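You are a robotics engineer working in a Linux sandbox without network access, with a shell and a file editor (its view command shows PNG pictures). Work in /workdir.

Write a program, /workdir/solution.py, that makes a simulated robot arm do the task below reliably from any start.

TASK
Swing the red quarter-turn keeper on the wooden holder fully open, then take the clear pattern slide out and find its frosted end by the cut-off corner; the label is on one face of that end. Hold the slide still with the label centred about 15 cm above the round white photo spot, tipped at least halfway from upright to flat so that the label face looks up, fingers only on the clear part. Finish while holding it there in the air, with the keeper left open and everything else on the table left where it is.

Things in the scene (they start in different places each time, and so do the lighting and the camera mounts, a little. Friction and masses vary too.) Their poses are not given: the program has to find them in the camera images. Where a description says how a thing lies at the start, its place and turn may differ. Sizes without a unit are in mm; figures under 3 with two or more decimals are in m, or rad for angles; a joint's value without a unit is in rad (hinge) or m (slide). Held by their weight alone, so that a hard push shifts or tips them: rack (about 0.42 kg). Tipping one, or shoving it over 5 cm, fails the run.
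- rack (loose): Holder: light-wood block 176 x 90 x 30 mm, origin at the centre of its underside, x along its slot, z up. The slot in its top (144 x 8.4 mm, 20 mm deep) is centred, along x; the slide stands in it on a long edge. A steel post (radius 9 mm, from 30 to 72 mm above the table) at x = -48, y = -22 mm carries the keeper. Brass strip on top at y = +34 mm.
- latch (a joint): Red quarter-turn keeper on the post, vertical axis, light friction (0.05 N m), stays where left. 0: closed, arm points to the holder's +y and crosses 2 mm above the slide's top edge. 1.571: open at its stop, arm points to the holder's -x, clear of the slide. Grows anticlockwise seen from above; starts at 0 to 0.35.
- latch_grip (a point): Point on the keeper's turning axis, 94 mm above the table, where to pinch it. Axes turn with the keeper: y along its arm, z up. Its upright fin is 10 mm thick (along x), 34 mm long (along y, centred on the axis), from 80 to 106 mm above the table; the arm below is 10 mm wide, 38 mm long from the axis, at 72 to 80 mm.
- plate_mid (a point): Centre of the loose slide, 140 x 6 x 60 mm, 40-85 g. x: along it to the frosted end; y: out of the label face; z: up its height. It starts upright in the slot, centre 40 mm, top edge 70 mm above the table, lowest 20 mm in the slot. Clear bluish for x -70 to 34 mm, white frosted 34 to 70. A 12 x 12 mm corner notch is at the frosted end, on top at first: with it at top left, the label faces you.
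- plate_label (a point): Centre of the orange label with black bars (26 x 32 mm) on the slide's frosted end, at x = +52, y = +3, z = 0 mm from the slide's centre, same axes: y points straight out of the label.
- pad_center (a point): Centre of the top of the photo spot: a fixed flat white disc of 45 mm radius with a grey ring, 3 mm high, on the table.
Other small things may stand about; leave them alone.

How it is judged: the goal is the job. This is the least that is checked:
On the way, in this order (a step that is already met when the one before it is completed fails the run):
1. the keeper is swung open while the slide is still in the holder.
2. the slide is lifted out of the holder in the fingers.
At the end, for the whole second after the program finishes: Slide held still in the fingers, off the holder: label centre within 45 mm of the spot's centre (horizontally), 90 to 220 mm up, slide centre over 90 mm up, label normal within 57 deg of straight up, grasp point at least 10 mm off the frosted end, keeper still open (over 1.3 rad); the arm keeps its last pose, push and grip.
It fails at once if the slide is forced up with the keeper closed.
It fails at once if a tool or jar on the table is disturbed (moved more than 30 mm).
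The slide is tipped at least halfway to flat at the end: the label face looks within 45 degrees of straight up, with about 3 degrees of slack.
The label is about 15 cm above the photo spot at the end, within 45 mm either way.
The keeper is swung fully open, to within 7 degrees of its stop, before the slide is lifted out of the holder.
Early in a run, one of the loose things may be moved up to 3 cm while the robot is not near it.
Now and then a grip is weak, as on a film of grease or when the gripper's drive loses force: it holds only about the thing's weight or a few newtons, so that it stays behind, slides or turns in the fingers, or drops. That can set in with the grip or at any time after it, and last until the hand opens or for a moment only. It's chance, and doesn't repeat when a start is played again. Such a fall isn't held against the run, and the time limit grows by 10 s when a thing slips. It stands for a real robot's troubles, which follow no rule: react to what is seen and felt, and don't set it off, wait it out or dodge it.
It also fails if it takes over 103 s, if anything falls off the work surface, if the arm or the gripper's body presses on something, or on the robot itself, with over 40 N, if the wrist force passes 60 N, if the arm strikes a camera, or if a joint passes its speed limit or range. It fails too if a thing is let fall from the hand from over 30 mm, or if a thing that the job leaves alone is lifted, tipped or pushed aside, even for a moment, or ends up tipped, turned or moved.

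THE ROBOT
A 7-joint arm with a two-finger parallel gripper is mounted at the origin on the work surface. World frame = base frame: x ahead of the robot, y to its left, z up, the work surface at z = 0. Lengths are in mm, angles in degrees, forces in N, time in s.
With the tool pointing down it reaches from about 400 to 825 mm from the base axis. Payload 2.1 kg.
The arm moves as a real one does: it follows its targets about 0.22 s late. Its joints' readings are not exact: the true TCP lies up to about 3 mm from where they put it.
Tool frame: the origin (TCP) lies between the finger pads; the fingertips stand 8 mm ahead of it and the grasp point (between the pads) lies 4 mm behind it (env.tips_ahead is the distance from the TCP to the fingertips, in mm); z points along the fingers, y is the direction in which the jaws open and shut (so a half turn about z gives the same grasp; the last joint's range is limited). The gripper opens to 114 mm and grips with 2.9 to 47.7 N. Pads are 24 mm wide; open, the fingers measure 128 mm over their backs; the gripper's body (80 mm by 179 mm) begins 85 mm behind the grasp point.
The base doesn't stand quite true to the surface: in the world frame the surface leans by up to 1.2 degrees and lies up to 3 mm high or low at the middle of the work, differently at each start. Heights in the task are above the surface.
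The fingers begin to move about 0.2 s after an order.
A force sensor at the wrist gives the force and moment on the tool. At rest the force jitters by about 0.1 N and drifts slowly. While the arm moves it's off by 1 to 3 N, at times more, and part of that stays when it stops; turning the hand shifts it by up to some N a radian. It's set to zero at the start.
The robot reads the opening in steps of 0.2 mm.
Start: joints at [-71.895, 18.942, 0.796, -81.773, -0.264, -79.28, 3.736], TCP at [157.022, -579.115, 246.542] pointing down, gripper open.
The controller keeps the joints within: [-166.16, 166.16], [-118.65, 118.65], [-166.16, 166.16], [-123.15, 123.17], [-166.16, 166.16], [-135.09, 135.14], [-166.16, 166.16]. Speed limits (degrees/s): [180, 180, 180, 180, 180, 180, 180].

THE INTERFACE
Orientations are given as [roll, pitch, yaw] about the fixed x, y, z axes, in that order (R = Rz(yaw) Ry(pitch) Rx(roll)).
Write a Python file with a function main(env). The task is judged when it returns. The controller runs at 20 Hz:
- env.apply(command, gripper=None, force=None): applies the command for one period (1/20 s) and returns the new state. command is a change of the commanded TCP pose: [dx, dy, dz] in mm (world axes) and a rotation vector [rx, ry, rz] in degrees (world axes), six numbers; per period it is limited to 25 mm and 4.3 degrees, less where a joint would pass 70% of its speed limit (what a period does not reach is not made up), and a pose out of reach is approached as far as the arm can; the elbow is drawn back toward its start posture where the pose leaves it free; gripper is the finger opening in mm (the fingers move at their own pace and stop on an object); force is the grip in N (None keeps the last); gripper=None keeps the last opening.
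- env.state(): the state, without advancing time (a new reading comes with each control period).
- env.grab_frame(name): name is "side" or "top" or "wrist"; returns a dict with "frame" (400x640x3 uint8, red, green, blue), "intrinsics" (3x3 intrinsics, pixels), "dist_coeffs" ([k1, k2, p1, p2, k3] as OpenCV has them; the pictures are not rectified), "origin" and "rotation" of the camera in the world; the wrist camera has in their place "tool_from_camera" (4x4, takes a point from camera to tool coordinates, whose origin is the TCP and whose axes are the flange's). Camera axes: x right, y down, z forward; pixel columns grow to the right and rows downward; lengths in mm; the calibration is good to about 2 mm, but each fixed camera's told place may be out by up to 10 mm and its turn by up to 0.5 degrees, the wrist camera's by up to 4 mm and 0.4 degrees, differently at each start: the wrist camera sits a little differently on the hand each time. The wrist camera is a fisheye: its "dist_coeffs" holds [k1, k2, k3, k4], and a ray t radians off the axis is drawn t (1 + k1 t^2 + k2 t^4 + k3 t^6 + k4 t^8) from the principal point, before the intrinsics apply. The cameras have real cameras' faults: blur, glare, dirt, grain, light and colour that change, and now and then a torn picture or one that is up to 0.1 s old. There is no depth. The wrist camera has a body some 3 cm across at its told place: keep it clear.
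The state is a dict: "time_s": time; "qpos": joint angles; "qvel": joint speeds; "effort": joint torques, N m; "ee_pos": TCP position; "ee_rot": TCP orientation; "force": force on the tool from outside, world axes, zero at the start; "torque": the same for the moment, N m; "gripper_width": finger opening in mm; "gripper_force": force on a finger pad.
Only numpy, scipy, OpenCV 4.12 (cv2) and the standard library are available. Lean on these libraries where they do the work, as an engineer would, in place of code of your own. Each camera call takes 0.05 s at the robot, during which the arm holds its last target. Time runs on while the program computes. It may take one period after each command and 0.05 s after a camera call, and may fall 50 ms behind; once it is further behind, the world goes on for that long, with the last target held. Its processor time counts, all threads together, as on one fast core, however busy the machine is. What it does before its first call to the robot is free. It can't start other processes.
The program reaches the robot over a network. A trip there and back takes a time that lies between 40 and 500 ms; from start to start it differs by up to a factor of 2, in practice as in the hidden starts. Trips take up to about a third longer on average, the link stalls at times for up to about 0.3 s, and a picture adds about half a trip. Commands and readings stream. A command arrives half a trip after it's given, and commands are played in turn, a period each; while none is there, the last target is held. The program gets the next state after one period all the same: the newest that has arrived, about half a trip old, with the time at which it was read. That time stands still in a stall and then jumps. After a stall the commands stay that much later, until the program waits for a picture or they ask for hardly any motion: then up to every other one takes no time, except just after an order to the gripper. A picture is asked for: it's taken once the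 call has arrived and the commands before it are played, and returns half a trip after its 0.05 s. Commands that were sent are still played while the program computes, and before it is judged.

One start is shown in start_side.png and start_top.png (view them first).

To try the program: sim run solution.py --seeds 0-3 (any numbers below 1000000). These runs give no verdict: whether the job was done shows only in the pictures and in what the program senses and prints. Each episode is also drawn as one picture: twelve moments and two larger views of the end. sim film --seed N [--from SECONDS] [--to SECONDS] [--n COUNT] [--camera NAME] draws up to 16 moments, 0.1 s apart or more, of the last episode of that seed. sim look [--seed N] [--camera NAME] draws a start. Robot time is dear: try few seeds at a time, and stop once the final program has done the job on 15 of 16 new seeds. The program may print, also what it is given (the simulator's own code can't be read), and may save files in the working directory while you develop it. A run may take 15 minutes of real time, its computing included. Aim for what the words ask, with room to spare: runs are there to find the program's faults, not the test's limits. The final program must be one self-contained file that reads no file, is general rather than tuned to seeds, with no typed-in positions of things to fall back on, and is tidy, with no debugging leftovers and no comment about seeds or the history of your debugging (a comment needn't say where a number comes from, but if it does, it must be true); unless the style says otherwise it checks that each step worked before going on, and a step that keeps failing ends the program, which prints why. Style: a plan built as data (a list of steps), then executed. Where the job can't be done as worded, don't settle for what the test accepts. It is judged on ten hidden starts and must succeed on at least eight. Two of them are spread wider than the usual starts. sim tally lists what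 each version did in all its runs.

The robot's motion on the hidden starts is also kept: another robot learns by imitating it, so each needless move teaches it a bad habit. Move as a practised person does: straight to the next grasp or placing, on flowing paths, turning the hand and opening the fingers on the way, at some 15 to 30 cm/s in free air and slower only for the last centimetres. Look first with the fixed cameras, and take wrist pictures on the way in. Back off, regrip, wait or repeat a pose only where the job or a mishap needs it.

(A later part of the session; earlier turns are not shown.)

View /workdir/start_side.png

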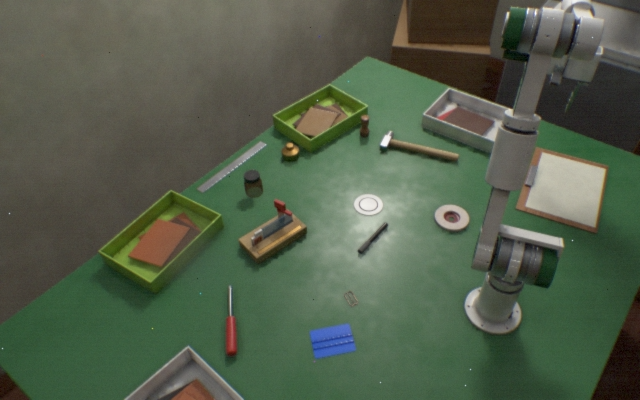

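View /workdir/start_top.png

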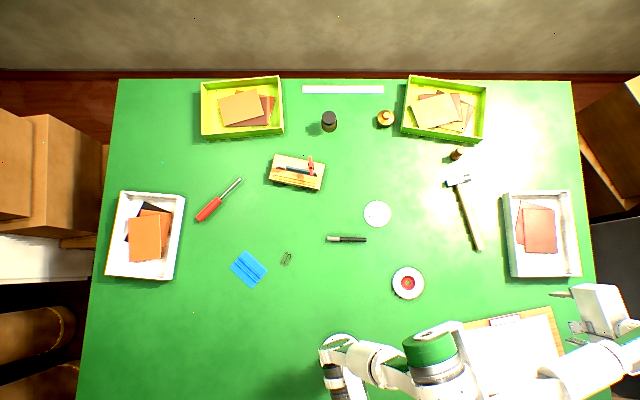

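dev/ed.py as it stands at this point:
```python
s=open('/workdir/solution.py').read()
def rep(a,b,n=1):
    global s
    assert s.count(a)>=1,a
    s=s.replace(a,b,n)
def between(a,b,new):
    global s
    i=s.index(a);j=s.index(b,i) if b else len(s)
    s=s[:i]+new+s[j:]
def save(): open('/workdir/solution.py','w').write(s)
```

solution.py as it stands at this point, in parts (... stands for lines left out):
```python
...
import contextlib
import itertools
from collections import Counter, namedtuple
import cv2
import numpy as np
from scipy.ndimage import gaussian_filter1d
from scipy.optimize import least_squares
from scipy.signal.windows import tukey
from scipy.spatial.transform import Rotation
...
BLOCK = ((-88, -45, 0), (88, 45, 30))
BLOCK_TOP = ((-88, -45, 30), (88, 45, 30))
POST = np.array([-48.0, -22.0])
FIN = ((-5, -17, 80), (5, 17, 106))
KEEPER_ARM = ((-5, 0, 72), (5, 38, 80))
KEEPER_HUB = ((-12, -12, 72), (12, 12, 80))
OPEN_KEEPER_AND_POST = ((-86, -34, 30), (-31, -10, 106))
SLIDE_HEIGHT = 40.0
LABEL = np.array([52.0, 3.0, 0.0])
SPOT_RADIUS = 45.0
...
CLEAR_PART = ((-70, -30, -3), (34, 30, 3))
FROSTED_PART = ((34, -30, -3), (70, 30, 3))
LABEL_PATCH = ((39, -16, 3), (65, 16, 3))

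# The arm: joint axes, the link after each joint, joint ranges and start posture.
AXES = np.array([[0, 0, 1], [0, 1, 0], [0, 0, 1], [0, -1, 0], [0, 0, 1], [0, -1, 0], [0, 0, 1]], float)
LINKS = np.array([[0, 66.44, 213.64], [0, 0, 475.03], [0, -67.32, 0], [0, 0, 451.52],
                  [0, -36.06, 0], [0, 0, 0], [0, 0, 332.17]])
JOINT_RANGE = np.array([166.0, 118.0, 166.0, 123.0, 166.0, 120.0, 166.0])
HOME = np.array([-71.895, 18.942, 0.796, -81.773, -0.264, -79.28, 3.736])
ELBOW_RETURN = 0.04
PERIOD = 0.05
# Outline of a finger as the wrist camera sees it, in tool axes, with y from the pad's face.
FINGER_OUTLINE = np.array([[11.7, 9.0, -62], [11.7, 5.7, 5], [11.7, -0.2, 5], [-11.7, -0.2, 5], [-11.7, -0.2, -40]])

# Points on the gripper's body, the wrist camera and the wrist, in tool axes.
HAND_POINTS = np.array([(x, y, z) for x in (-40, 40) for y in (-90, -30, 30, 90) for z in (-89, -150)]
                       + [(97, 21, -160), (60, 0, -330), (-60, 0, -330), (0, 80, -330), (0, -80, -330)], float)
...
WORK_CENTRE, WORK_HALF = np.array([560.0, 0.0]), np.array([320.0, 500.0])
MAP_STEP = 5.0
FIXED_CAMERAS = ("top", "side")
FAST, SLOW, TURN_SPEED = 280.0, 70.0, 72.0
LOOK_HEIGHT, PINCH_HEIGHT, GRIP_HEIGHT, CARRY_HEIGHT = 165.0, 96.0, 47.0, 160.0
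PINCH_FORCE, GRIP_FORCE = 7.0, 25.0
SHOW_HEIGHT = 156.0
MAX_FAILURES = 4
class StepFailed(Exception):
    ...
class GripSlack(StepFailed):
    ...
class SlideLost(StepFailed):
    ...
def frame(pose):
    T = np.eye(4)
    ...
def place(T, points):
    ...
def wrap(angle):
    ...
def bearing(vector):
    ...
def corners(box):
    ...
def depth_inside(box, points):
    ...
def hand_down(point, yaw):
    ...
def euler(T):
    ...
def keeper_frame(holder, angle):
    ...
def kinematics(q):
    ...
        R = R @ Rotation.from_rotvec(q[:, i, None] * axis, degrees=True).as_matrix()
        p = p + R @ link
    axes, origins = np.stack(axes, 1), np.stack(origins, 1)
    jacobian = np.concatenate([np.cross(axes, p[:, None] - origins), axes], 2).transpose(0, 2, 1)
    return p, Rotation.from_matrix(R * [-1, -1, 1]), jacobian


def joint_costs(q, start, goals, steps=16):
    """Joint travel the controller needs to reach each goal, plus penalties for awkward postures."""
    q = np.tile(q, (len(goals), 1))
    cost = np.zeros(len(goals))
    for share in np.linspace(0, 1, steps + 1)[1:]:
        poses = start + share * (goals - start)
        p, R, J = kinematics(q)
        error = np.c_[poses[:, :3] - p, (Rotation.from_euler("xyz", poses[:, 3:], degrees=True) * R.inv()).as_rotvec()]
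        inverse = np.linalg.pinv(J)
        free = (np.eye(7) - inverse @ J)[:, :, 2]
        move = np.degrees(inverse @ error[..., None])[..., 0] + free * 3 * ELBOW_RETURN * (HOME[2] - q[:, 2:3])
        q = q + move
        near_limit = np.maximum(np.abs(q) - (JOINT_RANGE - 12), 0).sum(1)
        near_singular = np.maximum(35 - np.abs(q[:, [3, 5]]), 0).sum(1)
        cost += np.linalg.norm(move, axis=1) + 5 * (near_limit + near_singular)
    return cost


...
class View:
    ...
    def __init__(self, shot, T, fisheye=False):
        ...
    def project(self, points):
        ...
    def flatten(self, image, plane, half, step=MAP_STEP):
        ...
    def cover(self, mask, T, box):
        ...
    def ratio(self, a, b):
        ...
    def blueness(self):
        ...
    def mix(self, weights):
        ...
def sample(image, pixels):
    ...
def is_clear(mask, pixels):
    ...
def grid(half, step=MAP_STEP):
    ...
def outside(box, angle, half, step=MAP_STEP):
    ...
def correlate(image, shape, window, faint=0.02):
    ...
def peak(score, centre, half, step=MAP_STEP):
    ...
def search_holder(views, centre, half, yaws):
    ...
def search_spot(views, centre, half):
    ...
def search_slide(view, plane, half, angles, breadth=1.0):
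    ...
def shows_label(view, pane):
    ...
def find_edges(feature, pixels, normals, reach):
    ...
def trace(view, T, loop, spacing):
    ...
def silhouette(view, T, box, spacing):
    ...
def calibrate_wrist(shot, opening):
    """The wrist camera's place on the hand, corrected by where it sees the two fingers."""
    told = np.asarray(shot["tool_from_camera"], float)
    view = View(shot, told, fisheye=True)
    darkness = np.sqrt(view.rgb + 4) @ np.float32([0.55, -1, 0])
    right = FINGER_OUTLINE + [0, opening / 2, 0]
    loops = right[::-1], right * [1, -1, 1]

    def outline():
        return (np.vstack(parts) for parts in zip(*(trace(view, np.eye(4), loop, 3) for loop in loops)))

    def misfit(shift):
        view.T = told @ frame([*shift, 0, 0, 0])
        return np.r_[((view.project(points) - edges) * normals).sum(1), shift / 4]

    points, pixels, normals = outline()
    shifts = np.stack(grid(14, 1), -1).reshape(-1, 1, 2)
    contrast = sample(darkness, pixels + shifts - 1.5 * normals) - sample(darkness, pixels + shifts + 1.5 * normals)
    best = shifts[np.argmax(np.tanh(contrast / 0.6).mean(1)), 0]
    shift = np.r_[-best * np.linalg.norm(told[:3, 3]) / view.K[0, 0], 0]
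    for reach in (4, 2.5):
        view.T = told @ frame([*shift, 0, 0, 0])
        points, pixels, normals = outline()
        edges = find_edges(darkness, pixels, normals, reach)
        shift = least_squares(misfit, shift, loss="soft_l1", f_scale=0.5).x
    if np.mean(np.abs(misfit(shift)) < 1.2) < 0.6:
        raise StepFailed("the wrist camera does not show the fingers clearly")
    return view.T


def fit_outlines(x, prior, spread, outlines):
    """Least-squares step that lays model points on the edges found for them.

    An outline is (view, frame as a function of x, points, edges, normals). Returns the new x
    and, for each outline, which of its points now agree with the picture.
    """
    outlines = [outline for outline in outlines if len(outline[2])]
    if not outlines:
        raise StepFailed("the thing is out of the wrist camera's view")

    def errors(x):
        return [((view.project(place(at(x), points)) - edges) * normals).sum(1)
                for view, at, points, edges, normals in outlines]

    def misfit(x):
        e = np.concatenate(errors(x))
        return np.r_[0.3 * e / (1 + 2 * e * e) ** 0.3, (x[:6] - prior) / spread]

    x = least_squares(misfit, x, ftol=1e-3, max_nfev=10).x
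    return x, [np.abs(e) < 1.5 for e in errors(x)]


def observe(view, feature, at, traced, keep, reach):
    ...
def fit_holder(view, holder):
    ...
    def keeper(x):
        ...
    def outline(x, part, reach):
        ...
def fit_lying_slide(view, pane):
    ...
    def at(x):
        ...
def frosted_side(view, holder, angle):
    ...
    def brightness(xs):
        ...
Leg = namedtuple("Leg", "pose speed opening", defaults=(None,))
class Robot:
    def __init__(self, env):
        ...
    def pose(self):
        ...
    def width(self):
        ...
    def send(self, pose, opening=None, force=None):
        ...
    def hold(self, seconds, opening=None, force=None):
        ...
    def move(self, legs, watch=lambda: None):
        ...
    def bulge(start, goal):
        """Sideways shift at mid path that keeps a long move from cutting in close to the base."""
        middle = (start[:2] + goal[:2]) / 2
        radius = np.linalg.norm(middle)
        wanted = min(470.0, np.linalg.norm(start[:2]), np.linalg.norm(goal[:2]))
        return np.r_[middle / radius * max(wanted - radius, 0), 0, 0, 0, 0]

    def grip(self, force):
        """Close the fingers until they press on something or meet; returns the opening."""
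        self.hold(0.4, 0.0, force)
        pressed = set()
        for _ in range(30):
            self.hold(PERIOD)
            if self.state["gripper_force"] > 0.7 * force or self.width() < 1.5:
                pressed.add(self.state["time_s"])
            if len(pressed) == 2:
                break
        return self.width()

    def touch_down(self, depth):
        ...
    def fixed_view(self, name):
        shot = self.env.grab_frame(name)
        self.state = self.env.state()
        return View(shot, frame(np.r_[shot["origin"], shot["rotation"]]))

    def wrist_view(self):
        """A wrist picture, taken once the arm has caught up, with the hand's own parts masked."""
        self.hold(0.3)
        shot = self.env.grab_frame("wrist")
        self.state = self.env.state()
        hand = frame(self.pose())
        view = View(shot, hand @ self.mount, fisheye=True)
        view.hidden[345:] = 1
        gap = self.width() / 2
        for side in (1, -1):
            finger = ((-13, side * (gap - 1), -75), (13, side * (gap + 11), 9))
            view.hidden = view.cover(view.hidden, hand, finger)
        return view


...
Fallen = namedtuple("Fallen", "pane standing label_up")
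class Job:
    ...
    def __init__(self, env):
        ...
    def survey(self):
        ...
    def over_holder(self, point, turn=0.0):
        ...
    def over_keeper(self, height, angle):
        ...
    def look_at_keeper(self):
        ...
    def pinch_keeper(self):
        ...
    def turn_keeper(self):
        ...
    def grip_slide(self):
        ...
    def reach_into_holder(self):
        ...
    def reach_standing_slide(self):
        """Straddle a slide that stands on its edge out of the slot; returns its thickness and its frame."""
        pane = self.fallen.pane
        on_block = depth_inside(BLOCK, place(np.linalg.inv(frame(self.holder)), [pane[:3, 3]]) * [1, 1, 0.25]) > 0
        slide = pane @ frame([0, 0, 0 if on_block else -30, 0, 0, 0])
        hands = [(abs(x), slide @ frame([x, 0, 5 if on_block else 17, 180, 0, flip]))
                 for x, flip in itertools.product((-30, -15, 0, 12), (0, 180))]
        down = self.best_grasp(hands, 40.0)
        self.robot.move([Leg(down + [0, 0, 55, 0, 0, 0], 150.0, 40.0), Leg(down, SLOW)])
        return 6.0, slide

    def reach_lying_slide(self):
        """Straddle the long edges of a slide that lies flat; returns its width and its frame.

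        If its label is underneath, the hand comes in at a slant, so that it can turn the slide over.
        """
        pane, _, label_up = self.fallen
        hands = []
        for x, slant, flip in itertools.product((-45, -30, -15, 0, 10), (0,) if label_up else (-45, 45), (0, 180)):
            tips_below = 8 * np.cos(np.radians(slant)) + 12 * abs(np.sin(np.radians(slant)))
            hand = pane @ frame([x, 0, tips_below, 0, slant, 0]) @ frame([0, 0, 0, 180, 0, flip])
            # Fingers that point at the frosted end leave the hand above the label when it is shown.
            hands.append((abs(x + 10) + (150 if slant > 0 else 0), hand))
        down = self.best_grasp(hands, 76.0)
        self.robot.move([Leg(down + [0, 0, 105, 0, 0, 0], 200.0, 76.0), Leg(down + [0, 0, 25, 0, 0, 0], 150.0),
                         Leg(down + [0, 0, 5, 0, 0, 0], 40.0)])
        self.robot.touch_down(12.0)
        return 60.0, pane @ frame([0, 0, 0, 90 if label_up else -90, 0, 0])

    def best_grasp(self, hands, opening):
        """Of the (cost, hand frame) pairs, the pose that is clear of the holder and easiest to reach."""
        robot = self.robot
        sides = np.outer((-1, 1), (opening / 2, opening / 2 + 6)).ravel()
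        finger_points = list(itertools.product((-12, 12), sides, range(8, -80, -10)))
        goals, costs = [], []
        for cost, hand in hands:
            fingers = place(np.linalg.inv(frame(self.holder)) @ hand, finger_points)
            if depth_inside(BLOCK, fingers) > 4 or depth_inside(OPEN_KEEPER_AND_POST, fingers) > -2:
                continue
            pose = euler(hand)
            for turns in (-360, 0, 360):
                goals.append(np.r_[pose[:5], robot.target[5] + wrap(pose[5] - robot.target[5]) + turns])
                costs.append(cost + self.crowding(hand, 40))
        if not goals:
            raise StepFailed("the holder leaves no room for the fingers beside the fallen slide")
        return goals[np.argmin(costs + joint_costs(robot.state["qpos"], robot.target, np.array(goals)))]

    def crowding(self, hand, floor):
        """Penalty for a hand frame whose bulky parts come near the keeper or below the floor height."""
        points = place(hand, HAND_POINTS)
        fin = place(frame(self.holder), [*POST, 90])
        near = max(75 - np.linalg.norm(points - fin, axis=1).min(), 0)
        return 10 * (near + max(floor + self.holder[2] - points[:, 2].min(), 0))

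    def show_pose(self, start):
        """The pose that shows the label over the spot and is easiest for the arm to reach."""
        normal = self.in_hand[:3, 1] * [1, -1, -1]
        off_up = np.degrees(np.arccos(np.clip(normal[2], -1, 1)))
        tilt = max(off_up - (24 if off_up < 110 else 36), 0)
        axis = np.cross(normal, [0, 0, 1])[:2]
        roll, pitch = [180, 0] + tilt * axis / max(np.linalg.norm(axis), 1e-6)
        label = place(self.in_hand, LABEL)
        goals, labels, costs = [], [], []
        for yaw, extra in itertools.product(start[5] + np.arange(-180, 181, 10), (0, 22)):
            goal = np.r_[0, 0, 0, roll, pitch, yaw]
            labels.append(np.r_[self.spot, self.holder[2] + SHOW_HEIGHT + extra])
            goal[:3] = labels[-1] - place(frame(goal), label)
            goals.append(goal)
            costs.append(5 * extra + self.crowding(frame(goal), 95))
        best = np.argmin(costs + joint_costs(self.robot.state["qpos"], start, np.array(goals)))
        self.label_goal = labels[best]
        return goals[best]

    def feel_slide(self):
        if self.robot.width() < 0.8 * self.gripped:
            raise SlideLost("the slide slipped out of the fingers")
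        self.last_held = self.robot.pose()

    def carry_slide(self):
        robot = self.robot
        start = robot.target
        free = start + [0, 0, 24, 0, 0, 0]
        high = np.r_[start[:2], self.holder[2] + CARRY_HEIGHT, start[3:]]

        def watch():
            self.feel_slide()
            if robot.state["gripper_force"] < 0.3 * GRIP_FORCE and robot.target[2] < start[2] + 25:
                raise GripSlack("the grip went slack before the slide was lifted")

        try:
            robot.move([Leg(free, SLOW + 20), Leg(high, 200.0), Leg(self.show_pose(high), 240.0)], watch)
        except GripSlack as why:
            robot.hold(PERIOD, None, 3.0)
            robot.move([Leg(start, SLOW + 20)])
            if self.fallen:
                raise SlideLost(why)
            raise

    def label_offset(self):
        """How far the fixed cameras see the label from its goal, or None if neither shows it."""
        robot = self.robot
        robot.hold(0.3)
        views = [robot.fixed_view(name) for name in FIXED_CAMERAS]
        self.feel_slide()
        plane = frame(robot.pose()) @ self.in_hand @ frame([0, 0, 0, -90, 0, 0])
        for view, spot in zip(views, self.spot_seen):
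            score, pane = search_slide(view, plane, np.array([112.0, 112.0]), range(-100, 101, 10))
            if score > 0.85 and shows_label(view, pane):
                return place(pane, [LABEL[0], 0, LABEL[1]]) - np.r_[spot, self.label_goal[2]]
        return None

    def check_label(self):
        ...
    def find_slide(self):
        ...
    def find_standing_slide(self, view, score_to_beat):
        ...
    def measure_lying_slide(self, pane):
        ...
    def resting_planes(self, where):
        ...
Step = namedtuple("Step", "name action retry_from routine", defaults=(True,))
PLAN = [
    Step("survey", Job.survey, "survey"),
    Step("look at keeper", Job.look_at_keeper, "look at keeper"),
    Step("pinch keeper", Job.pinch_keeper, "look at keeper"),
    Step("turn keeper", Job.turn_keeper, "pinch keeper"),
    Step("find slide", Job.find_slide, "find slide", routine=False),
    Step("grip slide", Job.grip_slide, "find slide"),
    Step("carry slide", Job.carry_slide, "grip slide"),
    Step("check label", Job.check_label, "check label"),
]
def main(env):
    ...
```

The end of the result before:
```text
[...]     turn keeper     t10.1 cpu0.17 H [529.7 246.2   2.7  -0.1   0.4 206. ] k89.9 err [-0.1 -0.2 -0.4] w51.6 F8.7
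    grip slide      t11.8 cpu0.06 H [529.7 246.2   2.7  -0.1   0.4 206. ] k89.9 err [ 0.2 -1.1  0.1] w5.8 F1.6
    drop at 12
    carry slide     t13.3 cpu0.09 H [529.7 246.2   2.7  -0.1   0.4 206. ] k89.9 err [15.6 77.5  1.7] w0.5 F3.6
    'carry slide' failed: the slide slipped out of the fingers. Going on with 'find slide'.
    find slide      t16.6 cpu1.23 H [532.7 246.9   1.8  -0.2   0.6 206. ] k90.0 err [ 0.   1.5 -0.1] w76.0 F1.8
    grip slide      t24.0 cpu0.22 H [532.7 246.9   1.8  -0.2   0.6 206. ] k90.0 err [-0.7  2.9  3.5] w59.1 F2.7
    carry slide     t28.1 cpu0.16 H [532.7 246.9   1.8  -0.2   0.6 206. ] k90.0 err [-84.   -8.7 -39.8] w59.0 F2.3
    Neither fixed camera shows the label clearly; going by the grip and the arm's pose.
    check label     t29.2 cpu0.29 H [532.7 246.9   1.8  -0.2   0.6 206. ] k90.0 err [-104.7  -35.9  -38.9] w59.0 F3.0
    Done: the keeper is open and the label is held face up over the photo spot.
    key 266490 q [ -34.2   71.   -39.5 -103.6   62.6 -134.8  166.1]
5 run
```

```bash
cd /workdir; cp $(ls -t pics/film_*_19.png | head -1) pics/b.png; cp $(ls -t pics/film_*_13.png | head -1) pics/c.png; python3 - <<'E'
import pickle,numpy as np,sys
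sys.path.insert(0,'.')
import __main__,solution; __main__.Fallen=solution.Fallen
np.set_printoptions(precision=0,suppress=True,linewidth=200)
try:
    rec=pickle.load(open('dev/data/run_266490.pkl','rb'))
except Exception as e: print(e); raise
for c,g,s,cur in rec['log'][::12]:
    if s['time_s']>16: print(cur,round(s['time_s'],1),s['ee_pos'],s['ee_rot'],s['qpos'])
print(rec['steps'][-1][2],rec['steps'][-1][4])
E
```

View /workdir/pics/b.png

```text
No module named 'program'
Traceback (most recent call last):
  File "<stdin>", line 6, in <module>
ModuleNotFoundError: No module named 'program'
```

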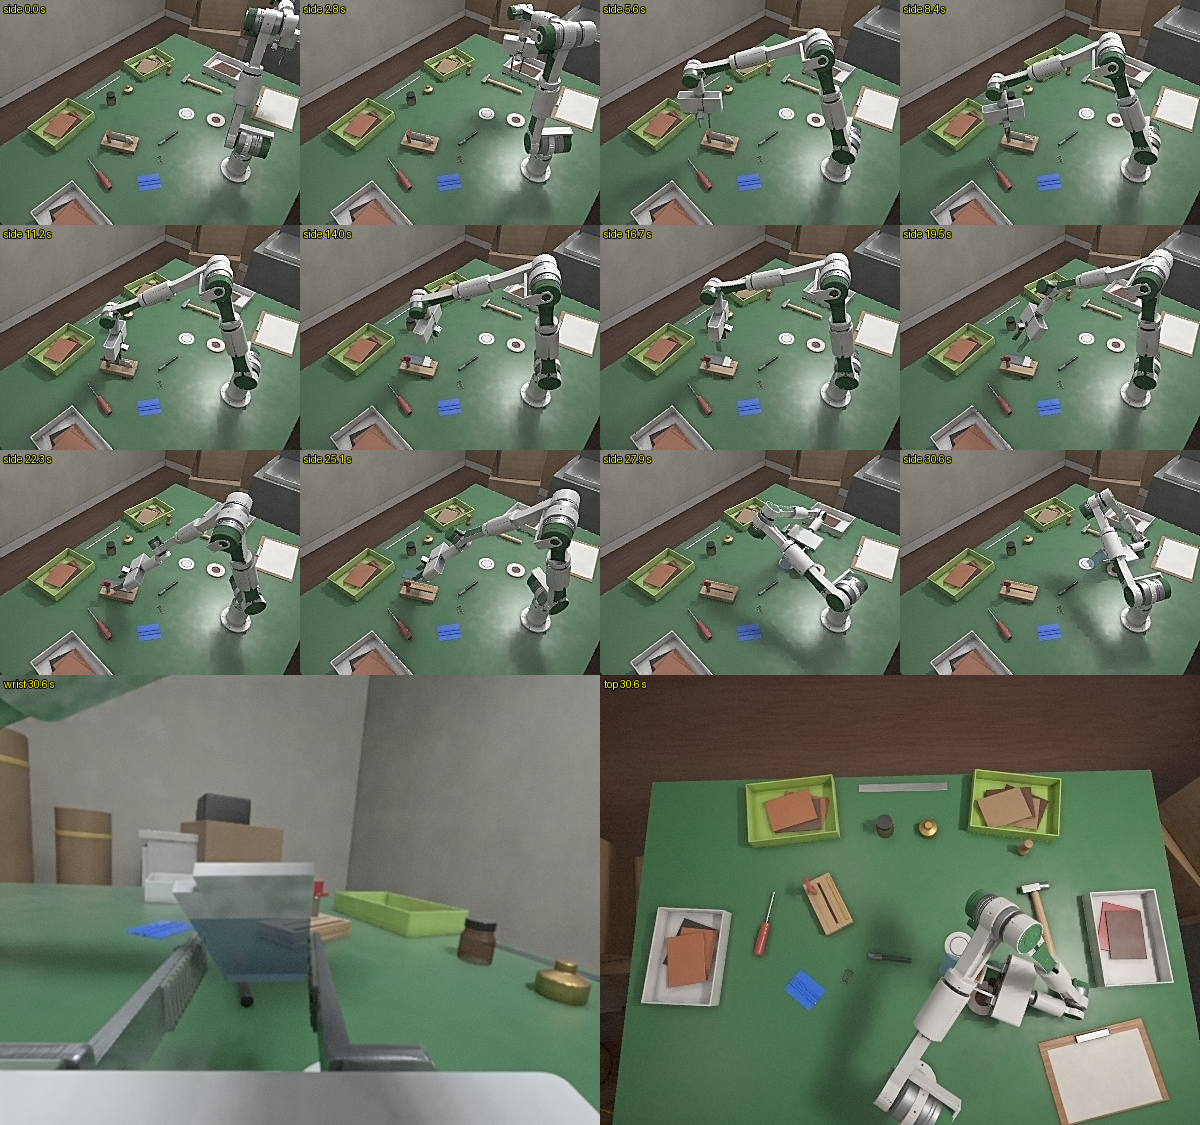

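```bash
cd /workdir/dev; python3 - <<'E'
from ed import *
between("def joint_costs","\n\n# ------",'''def rehearse(q, start, goals, steps=16):
    """Follow the controller's way to each goal: (joint travel plus penalties, final joint angles)."""
    q = np.tile(q, (len(goals), 1))
    cost = np.zeros(len(goals))
    for share in np.linspace(0, 1, steps + 1)[1:]:
        poses = start + share * (goals - start)
        p, R, J = kinematics(q)
        turn = Rotation.from_euler("xyz", poses[:, 3:], degrees=True) * R.inv()
        inverse = np.linalg.pinv(J)
        move = np.degrees(inverse @ np.c_[poses[:, :3] - p, turn.as_rotvec()][..., None])[..., 0]
        move += (np.eye(7) - inverse @ J)[:, :, 2] * ELBOW_RETURN * (HOME[2] - q[:, 2:3])
        q = q + move
        near_limit = np.maximum(np.abs(q) - (JOINT_RANGE - 12), 0)
        near_singular = np.maximum(35 - np.abs(q[:, [3, 5]]), 0)
        cost += np.linalg.norm(move, axis=1) + (near_limit ** 2).sum(1) + 5 * near_singular.sum(1)
    return cost, q
''')
rep("ELBOW_RETURN = 0.04\n","ELBOW_RETURN = 0.12  # share of its way home that the elbow goes in about three periods\n")
rep("166.0, 120.0, 166.0]","166.0, 128.0, 166.0]")
rep("down = self.best_grasp(hands, 40.0)","down = self.best_grasp(hands, 40.0, slide)")
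rep("        pane, _, label_up = self.fallen\n","        pane, _, label_up = self.fallen\n        slide = pane @ frame([0, 0, 0, 90 if label_up else -90, 0, 0])\n")
rep('''            # Fingers that point at the frosted end leave the hand above the label when it is shown.
            hands.append((abs(x + 10) + (150 if slant > 0 else 0), hand))''','''            hands.append((abs(x + 10), hand))''')
rep("down = self.best_grasp(hands, 76.0)","down = self.best_grasp(hands, 76.0, slide)")
rep("return 60.0, pane @ frame([0, 0, 0, 90 if label_up else -90, 0, 0])","return 60.0, slide")
rep('''    def best_grasp(self, hands, opening):
        """Of the (cost, hand frame) pairs, the pose that is clear of the holder and easiest to reach."""''','''    def best_grasp(self, hands, opening, slide):
        """Of the (cost, hand frame) pairs, the pose clear of the holder that is easiest to take and show."""''')
rep('''        return goals[np.argmin(costs + joint_costs(robot.state["qpos"], robot.target, np.array(goals)))]
''','''        travel, postures = rehearse(robot.state["qpos"], robot.target, np.array(goals))
        costs += travel
        # The best grasp for each way of turning the hand is followed through to its showing pose.
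        finalists = {}
        for i in np.argsort(costs):
            finalists.setdefault(tuple(np.rint(goals[i][3:])), i)

        def total(i):
            high = np.r_[goals[i][:2], self.holder[2] + CARRY_HEIGHT, goals[i][3:]]
            return costs[i] + self.show_pose(postures[i], high, np.linalg.inv(frame(goals[i])) @ slide)[0]

        return goals[min(list(finalists.values())[:4], key=total)]
''')
between("    def show_pose","    def feel_slide",'''    def show_pose(self, q, start, in_hand):
        """The pose that shows the label over the spot and is easiest to reach: (cost, pose)."""
        normal = in_hand[:3, 1] * [1, -1, -1]
        off_up = np.degrees(np.arccos(np.clip(normal[2], -1, 1)))
        tilt = max(off_up - (24 if off_up < 110 else 37), 0)
        axis = np.cross(normal, [0, 0, 1])[:2]
        roll, pitch = [180, 0] + tilt * axis / max(np.linalg.norm(axis), 1e-6)
        label = place(in_hand, LABEL)
        goals, costs = [], []
        for yaw, extra in itertools.product(start[5] + np.arange(-240, 241, 10), (0, 22)):
            goal = np.r_[0, 0, 0, roll, pitch, yaw]
            goal[:3] = [*self.spot, self.holder[2] + SHOW_HEIGHT + extra] - place(frame(goal), label)
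            goals.append(goal)
            costs.append(5 * extra + self.crowding(frame(goal), 95))
        costs += rehearse(q, start, np.array(goals))[0]
        return costs.min(), goals[np.argmin(costs)]

''')
rep('''
        def watch():
            self.feel_slide()''','''        _, show = self.show_pose(robot.state["qpos"], high, self.in_hand)
        self.label_goal = place(frame(show) @ self.in_hand, LABEL)

        def watch():
            self.feel_slide()''')
rep("Leg(self.show_pose(high), 240.0)","Leg(show, 240.0)")
rep('''        self.feel_slide()
        plane =''','''        self.feel_slide()
        robot.check_arrival()
        plane =''')
rep('''    def grip(self, force)''','''    def check_arrival(self):
        """Fail if the arm rests well short of its target, and go on from where it is."""
        gap = np.linalg.inv(frame(self.target)) @ frame(self.pose())
        if np.linalg.norm(gap[:3, 3]) > 12 or Rotation.from_matrix(gap[:3, :3]).magnitude() > np.radians(4):
            raise OutOfReach("the arm cannot reach the pose")

    def grip(self, force)''')
rep("Fail if the arm rests well short of its target, and go on from where it is.","Fail if the arm rests well short of its target.")
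rep("raise OutOfReach(","raise StepFailed(")
rep('''        self.state = self.env.state()
        hand = frame(self.pose())''','''        self.state = self.env.state()
        hand = frame(self.pose())''')
save()
E
cd ..; cat > dev/plan.py <<'E'
import sys,time; sys.path.insert(0,'.')
from solution import *
np.set_printoptions(precision=0,suppress=True,linewidth=200)
LIM=np.array([166.16,118.65,166.16,123.15,166.16,135.1,166.16])
class Env:
    def __init__(s):
        s.q=HOME[None].copy();s.p,s.R,_=kinematics(s.q);s.mar=np.full(7,999.);s.vel=0;s.err=0;s.t=0;s.w=6;s.big=0;s.q6=999
    def state(s):
        p,R,_=kinematics(s.q);return dict(qpos=s.q[0],ee_pos=p[0],ee_rot=R.as_euler('xyz',degrees=True)[0],gripper_width=s.w,gripper_force=25,time_s=s.t,force=np.zeros(3))
    def apply(s,c,gripper=None,force=None):
        s.big=max(s.big,np.linalg.norm(c[3:]))
        s.t+=.05;s.p=s.p+c[:3];s.R=Rotation.from_rotvec(c[3:],degrees=True)*s.R
        a,b,J=kinematics(s.q);e=np.c_[s.p-a,(s.R*b.inv()).as_rotvec()];Ji=np.linalg.pinv(J[0])
        d=np.degrees(Ji@e[0])+(np.eye(7)-Ji@J[0])[:,2]*.04*(HOME[2]-s.q[0,2]);s.q=s.q+d
        s.mar=np.minimum(s.mar,LIM-abs(s.q[0]));s.vel=max(s.vel,abs(d).max()/9);s.q6=min(s.q6,abs(s.q[0,5]),abs(s.q[0,3]));return s.state()
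rng=np.random.default_rng(int(sys.argv[2]));mode=sys.argv[1];bad=0;N=int(sys.argv[3]);T=[];M=[]
for it in range(N):
    e=Env();j=Job(e);r=j.robot;sg=rng.choice([-1,1])
    j.holder=np.r_[rng.uniform(390,680),sg*rng.uniform(50,350),0,0,0,rng.uniform(0,360)];j.spot=np.r_[rng.uniform(390,680),-sg*rng.uniform(90,330)]
    if np.hypot(*j.holder[:2])>740: continue
    easy=bearing(j.holder)+20;j.open_yaw=easy+wrap(2*(j.holder[5]-easy))/2;j.frosted=1
    r.move([Leg(j.over_keeper(LOOK_HEIGHT,10),FAST)]);r.hold(.3);e.w=10;j.pinch_keeper();r.move([Leg(j.over_keeper(96,92),SLOW)]);r.hold(.6);e.w=6;j.grip_slide()
    if mode!='n':
        r.move([Leg(r.target+[0,0,120,0,0,0],200)]);u=rng.uniform(.4,1);xy=j.holder[:2]*(1-u)+j.spot*u
        r.move([Leg(hand_down([*xy,165],r.target[5]),200)]);r.hold(1);e.w=60
        j.fallen=Fallen(frame([*xy,3,0,0,rng.uniform(0,360)]),False,mode=='u');j.grip_slide()
    j.carry_slide();r.hold(.3);T.append(e.t);M.append(e.mar.min())
    low=place(frame(r.target),HAND_POINTS)[:,2].min()
    if e.mar.min()<(4 if mode=='n' else 0) or e.vel>.68 or e.big>4.3 or low<(90 if mode=='n' else 55):
        bad+=1;print(j.holder,j.spot,'mar',e.mar,'vel %.2f big %.1f low %.0f sing %.0f'%(e.vel,e.big,low,e.q6))
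print(mode,bad,len(T),np.mean(T),np.max(T),np.quantile(M,[0,.05,.5]))
E
export OMP_NUM_THREADS=1; (python3 dev/plan.py n 0 200 > /tmp/p1 &  python3 dev/plan.py d 1 80 >/tmp/p2 & python3 dev/plan.py u 2 40 >/tmp/p3; wait); cat /tmp/p1 /tmp/p2 /tmp/p3
```

```text
[468.  62.   0.   0.   0.   6.] [ 626. -309.] mar [ 94.  82. 140.   2.  99.  54.  81.] vel 0.38 big 3.4 low 110 sing 50
[ 665. -188.    0.    0.    0.  273.] [534. 217.] mar [ 94.  69. 146.  14. 116.  36.  63.] vel 0.85 big 3.4 low 110 sing 40
[441. 166.   0.   0.   0.  23.] [ 601. -111.] mar [ 94.  87. 136.   2. 100.  51.  84.] vel 0.38 big 3.4 low 110 sing 50
[427.  72.   0.   0.   0.  25.] [ 642. -242.] mar [ 94.  81. 138.  -2. 102.  50. 101.] vel 0.38 big 3.4 low 110 sing 48
[448. 204.   0.   0.   0.   9.] [ 437. -302.] mar [ 94.  79. 136.   4. 118.  30.  64.] vel 0.38 big 3.4 low 110 sing 50
[411.  55.   0.   0.   0. 209.] [ 445. -324.] mar [ 94.  78. 140.  -0. 110.  25.  39.] vel 0.43 big 3.5 low 110 sing 48
[402. 108.   0.   0.   0. 340.] [ 437. -294.] mar [ 94.  75. 128.  -6. 115.  24.  38.] vel 0.70 big 3.5 low 110 sing 48
[417.  51.   0.   0.   0. 116.] [ 677. -154.] mar [ 94.  68. 142.   0. 105.  40.  23.] vel 0.38 big 3.4 low 110 sing 48
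[502.  99.   0.   0.   0. 316.] [ 649. -102.] mar [ 94.  89. 143.   8.  96.  56.  20.] vel 0.78 big 3.4 low 110 sing 50
[394. 180.   0.   0.   0. 274.] [ 568. -168.] mar [ 94.  55. 133.   2. 127.  12. 101.] vel 0.50 big 3.5 low 110 sing 47
[434. 110.   0.   0.   0. 156.] [ 539. -137.] mar [ 94.  80. 144.   4. 109.  49.  41.] vel 0.38 big 3.4 low 110 sing 49
[439.  95.   0.   0.   0.  44.] [ 412. -218.] mar [ 94.  88. 139.   2. 114.  36. 108.] vel 0.38 big 3.5 low 110 sing 49
[ 502. -233.    0.    0.    0.  239.] [581. 110.] mar [ 94.  64. 149.  11. 118.  23.  87.] vel 0.80 big 3.4 low 110 sing 49
[ 444. -123.    0.    0.    0.  264.] [543. 201.] mar [ 94.  74. 144.   4. 112.  20.  34.] vel 0.64 big 3.5 low 110 sing 49
[ 411. -284.    0.    0.    0.  171.] [428. 178.] mar [ 94.  77. 153.  11. 137.  21.  48.] vel 0.72 big 3.5 low 110 sing 51
[ 579. -132.    0.    0.    0.  272.] [516. 326.] mar [ 94.  57. 145.  10. 118.  15.  66.] vel 0.80 big 3.4 low 110 sing 45
[448. -60.   0.   0.   0. 355.] [627. 120.] mar [ 94.  87. 145.   0. 106.  55.  86.] vel 0.40 big 3.4 low 110 sing 49
[428.  88.   0.   0.   0. 327.] [ 507. -287.] mar [ 94.  70. 132.  -3. 124.  21.  33.] vel 0.61 big 3.4 low 110 sing 48
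[ 554. -107.    0.    0.    0.  276.] [529. 222.] mar [ 94.  60. 144.   9. 120.  14.  64.] vel 0.90 big 3.5 low 110 sing 45
[ 398. -152.    0.    0.    0.    0.] [530. 236.] mar [ 94.  86. 151.  -1. 115.  48. 107.] vel 0.38 big 3.4 low 110 sing 48
[460. 291.   0.   0.   0. 303.] [ 502. -285.] mar [ 94.  56. 135.   3. 126.  16.  81.] vel 0.50 big 3.5 low 110 sing 49
[413. 165.   0.   0.   0.  59.] [500. -93.] mar [ 94.  86. 137.   2. 112.  38. 112.] vel 0.38 big 3.5 low 110 sing 49
[443. -72.   0.   0.   0. 330.] [433. 113.] mar [ 94.  81. 144.  -1. 135.  26.  60.] vel 0.55 big 3.5 low 110 sing 49
[ 402. -106.    0.    0.    0.   33.] [487. 254.] mar [ 94.  88. 149.  -0. 114.  47. 115.] vel 0.38 big 3.4 low 110 sing 48
[428. 128.   0.   0.   0. 313.] [ 484. -206.] mar [ 94.  74. 131.  -1. 113.  20.  12.] vel 0.65 big 3.5 low 110 sing 49
n 25 197 11.80050761421323 14.200000000000067 [-6.  1. 15.]
[ 429. -171.    0.    0.    0.   73.] [466. 270.] mar [ 94.  66. 150.   6. 103.  18.  30.] vel 0.75 big 3.5 low 105 sing 49
[671. 205.   0.   0.   0.  42.] [ 571. -276.] mar [ 94.  45. 128.  17. 115.  13.  29.] vel 0.62 big 3.5 low 24 sing 47
[ 401. -209.    0.    0.    0.  165.] [408. 244.] mar [ 94.  71. 148.   5. 105.  17.  24.] vel 0.73 big 3.5 low 105 sing 49
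[ 618. -107.    0.    0.    0.  289.] [445. 110.] mar [ 94.  77. 150.  -9.  99.  23.  15.] vel 0.45 big 3.5 low 105 sing 53
[452. 242.   0.   0.   0. 290.] [ 669. -126.] mar [ 94.  44. 130.  11. 110.  22.  30.] vel 0.51 big 3.5 low 24 sing 51
[ 482. -257.    0.    0.    0.   64.] [505.  91.] mar [ 94.  65. 151.  10. 110.  14.  19.] vel 0.69 big 3.5 low 105 sing 53
[ 421. -240.    0.    0.    0.  137.] [600. 247.] mar [ 94.  70. 149.  -2.  88.  39.  28.] vel 0.50 big 3.5 low 90 sing 48
[422. 111.   0.   0.   0. 102.] [ 481. -165.] mar [ 94.  59. 140.   2. 113.  14.  22.] vel 0.76 big 3.5 low 24 sing 48
[433. 339.   0.   0.   0. 145.] [ 476. -293.] mar [ 94.  71. 137.   6.  91.  21.  23.] vel 0.69 big 3.5 low 101 sing 53
[398. 184.   0.   0.   0. 134.] [ 528. -121.] mar [ 94.  67. 138.   2.  98.  20.  27.] vel 0.71 big 3.5 low 101 sing 48
[400. 106.   0.   0.   0. 243.] [ 555. -128.] mar [ 94.  67. 136.  -0. 100.  26.  19.] vel 0.43 big 3.5 low 105 sing 48
[432. 265.   0.   0.   0.  99.] [ 429. -101.] mar [ 94.  71. 138.  -5. 102.  11.   9.] vel 0.55 big 3.5 low 105 sing 51
[397. -85.   0.   0.   0. 130.] [417. 234.] mar [ 94.  74. 139.  -2. 103.  13.   6.] vel 0.46 big 3.5 low 105 sing 48
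[435. 166.   0.   0.   0.   7.] [ 414. -142.] mar [ 94.  68. 134.   0. 110.   8.  21.] vel 0.81 big 3.5 low 105 sing 49
[647. 145.   0.   0.   0.   8.] [ 630. -105.] mar [ 94.  42. 129.  17. 119.  10.  33.] vel 0.56 big 3.5 low 24 sing 40
[488.  90.   0.   0.   0. 139.] [ 488. -300.] mar [ 94.  64. 147.  -1.  91.  22.  21.] vel 0.56 big 3.5 low 90 sing 44
[397.  70.   0.   0.   0. 347.] [ 577. -317.] mar [ 94.  70. 131.  -8.  87.  34.  30.] vel 0.41 big 3.5 low 105 sing 48
[ 430. -345.    0.    0.    0.    1.] [496. 104.] mar [ 94.  60. 150.   8. 115.  18.  23.] vel 0.68 big 3.5 low 24 sing 53
[596. 115.   0.   0.   0. 116.] [ 547. -186.] mar [ 94.  59. 141.  13. 104.  18.  27.] vel 0.81 big 3.5 low 24 sing 48
[466. 167.   0.   0.   0. 192.] [ 436. -156.] mar [ 94.  68. 142.   8. 107.  12.  23.] vel 0.81 big 3.5 low 105 sing 51
[ 576. -219.    0.    0.    0.  313.] [447. 115.] mar [ 94.  61. 150.  12. 123.  14.  20.] vel 0.60 big 3.5 low 24 sing 57
[551. 222.   0.   0.   0.  47.] [ 598. -224.] mar [ 94.  45. 134.  16. 115.  19.  30.] vel 0.58 big 3.5 low 24 sing 52
[396. -99.   0.   0.   0. 112.] [544. 177.] mar [ 94.  67. 152.  -1.  99.  23.  20.] vel 0.48 big 3.5 low 105 sing 48
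[397. 100.   0.   0.   0. 270.] [ 414. -165.] mar [ 94.  61. 134.  -1. 122.  15.   5.] vel 0.55 big 3.5 low 24 sing 48
[ 647. -270.    0.    0.    0.  147.] [531. 203.] mar [ 94.  68. 151.  -2.  75.  26.  16.] vel 0.61 big 3.5 low 90 sing 32
[ 566. -269.    0.    0.    0.   47.] [485. 317.] mar [ 88.  53. 143.  18. 111.  24.  21.] vel 0.60 big 3.5 low 24 sing 55
[ 619. -201.    0.    0.    0.   81.] [417. 308.] mar [ 94.  63. 148.  12. 106.  28.  21.] vel 0.63 big 3.5 low 24 sing 57
[ 477. -241.    0.    0.    0.  128.] [452. 132.] mar [ 94.  61. 149.   9. 121.  17.  22.] vel 0.60 big 3.5 low 24 sing 52
[410.  77.   0.   0.   0. 300.] [ 540. -121.] mar [ 94.  67. 136.  -3.  99.  21.  30.] vel 0.65 big 3.5 low 105 sing 48
[ 600. -195.    0.    0.    0.  283.] [494. 220.] mar [ 94.  65. 149.  -4.  92.  19.  19.] vel 0.54 big 3.5 low 90 sing 48
[573. 344.   0.   0.   0. 264.] [ 631. -305.] mar [ 94.  40. 121.  16. 115.  14.  34.] vel 0.61 big 3.5 low 24 sing 40
d 31 79 21.71012658227865 24.700000000000216 [-9. -3.  9.]
u 0 40 19.29625000000014 21.300000000000168 [ 1.  4. 11.]
```

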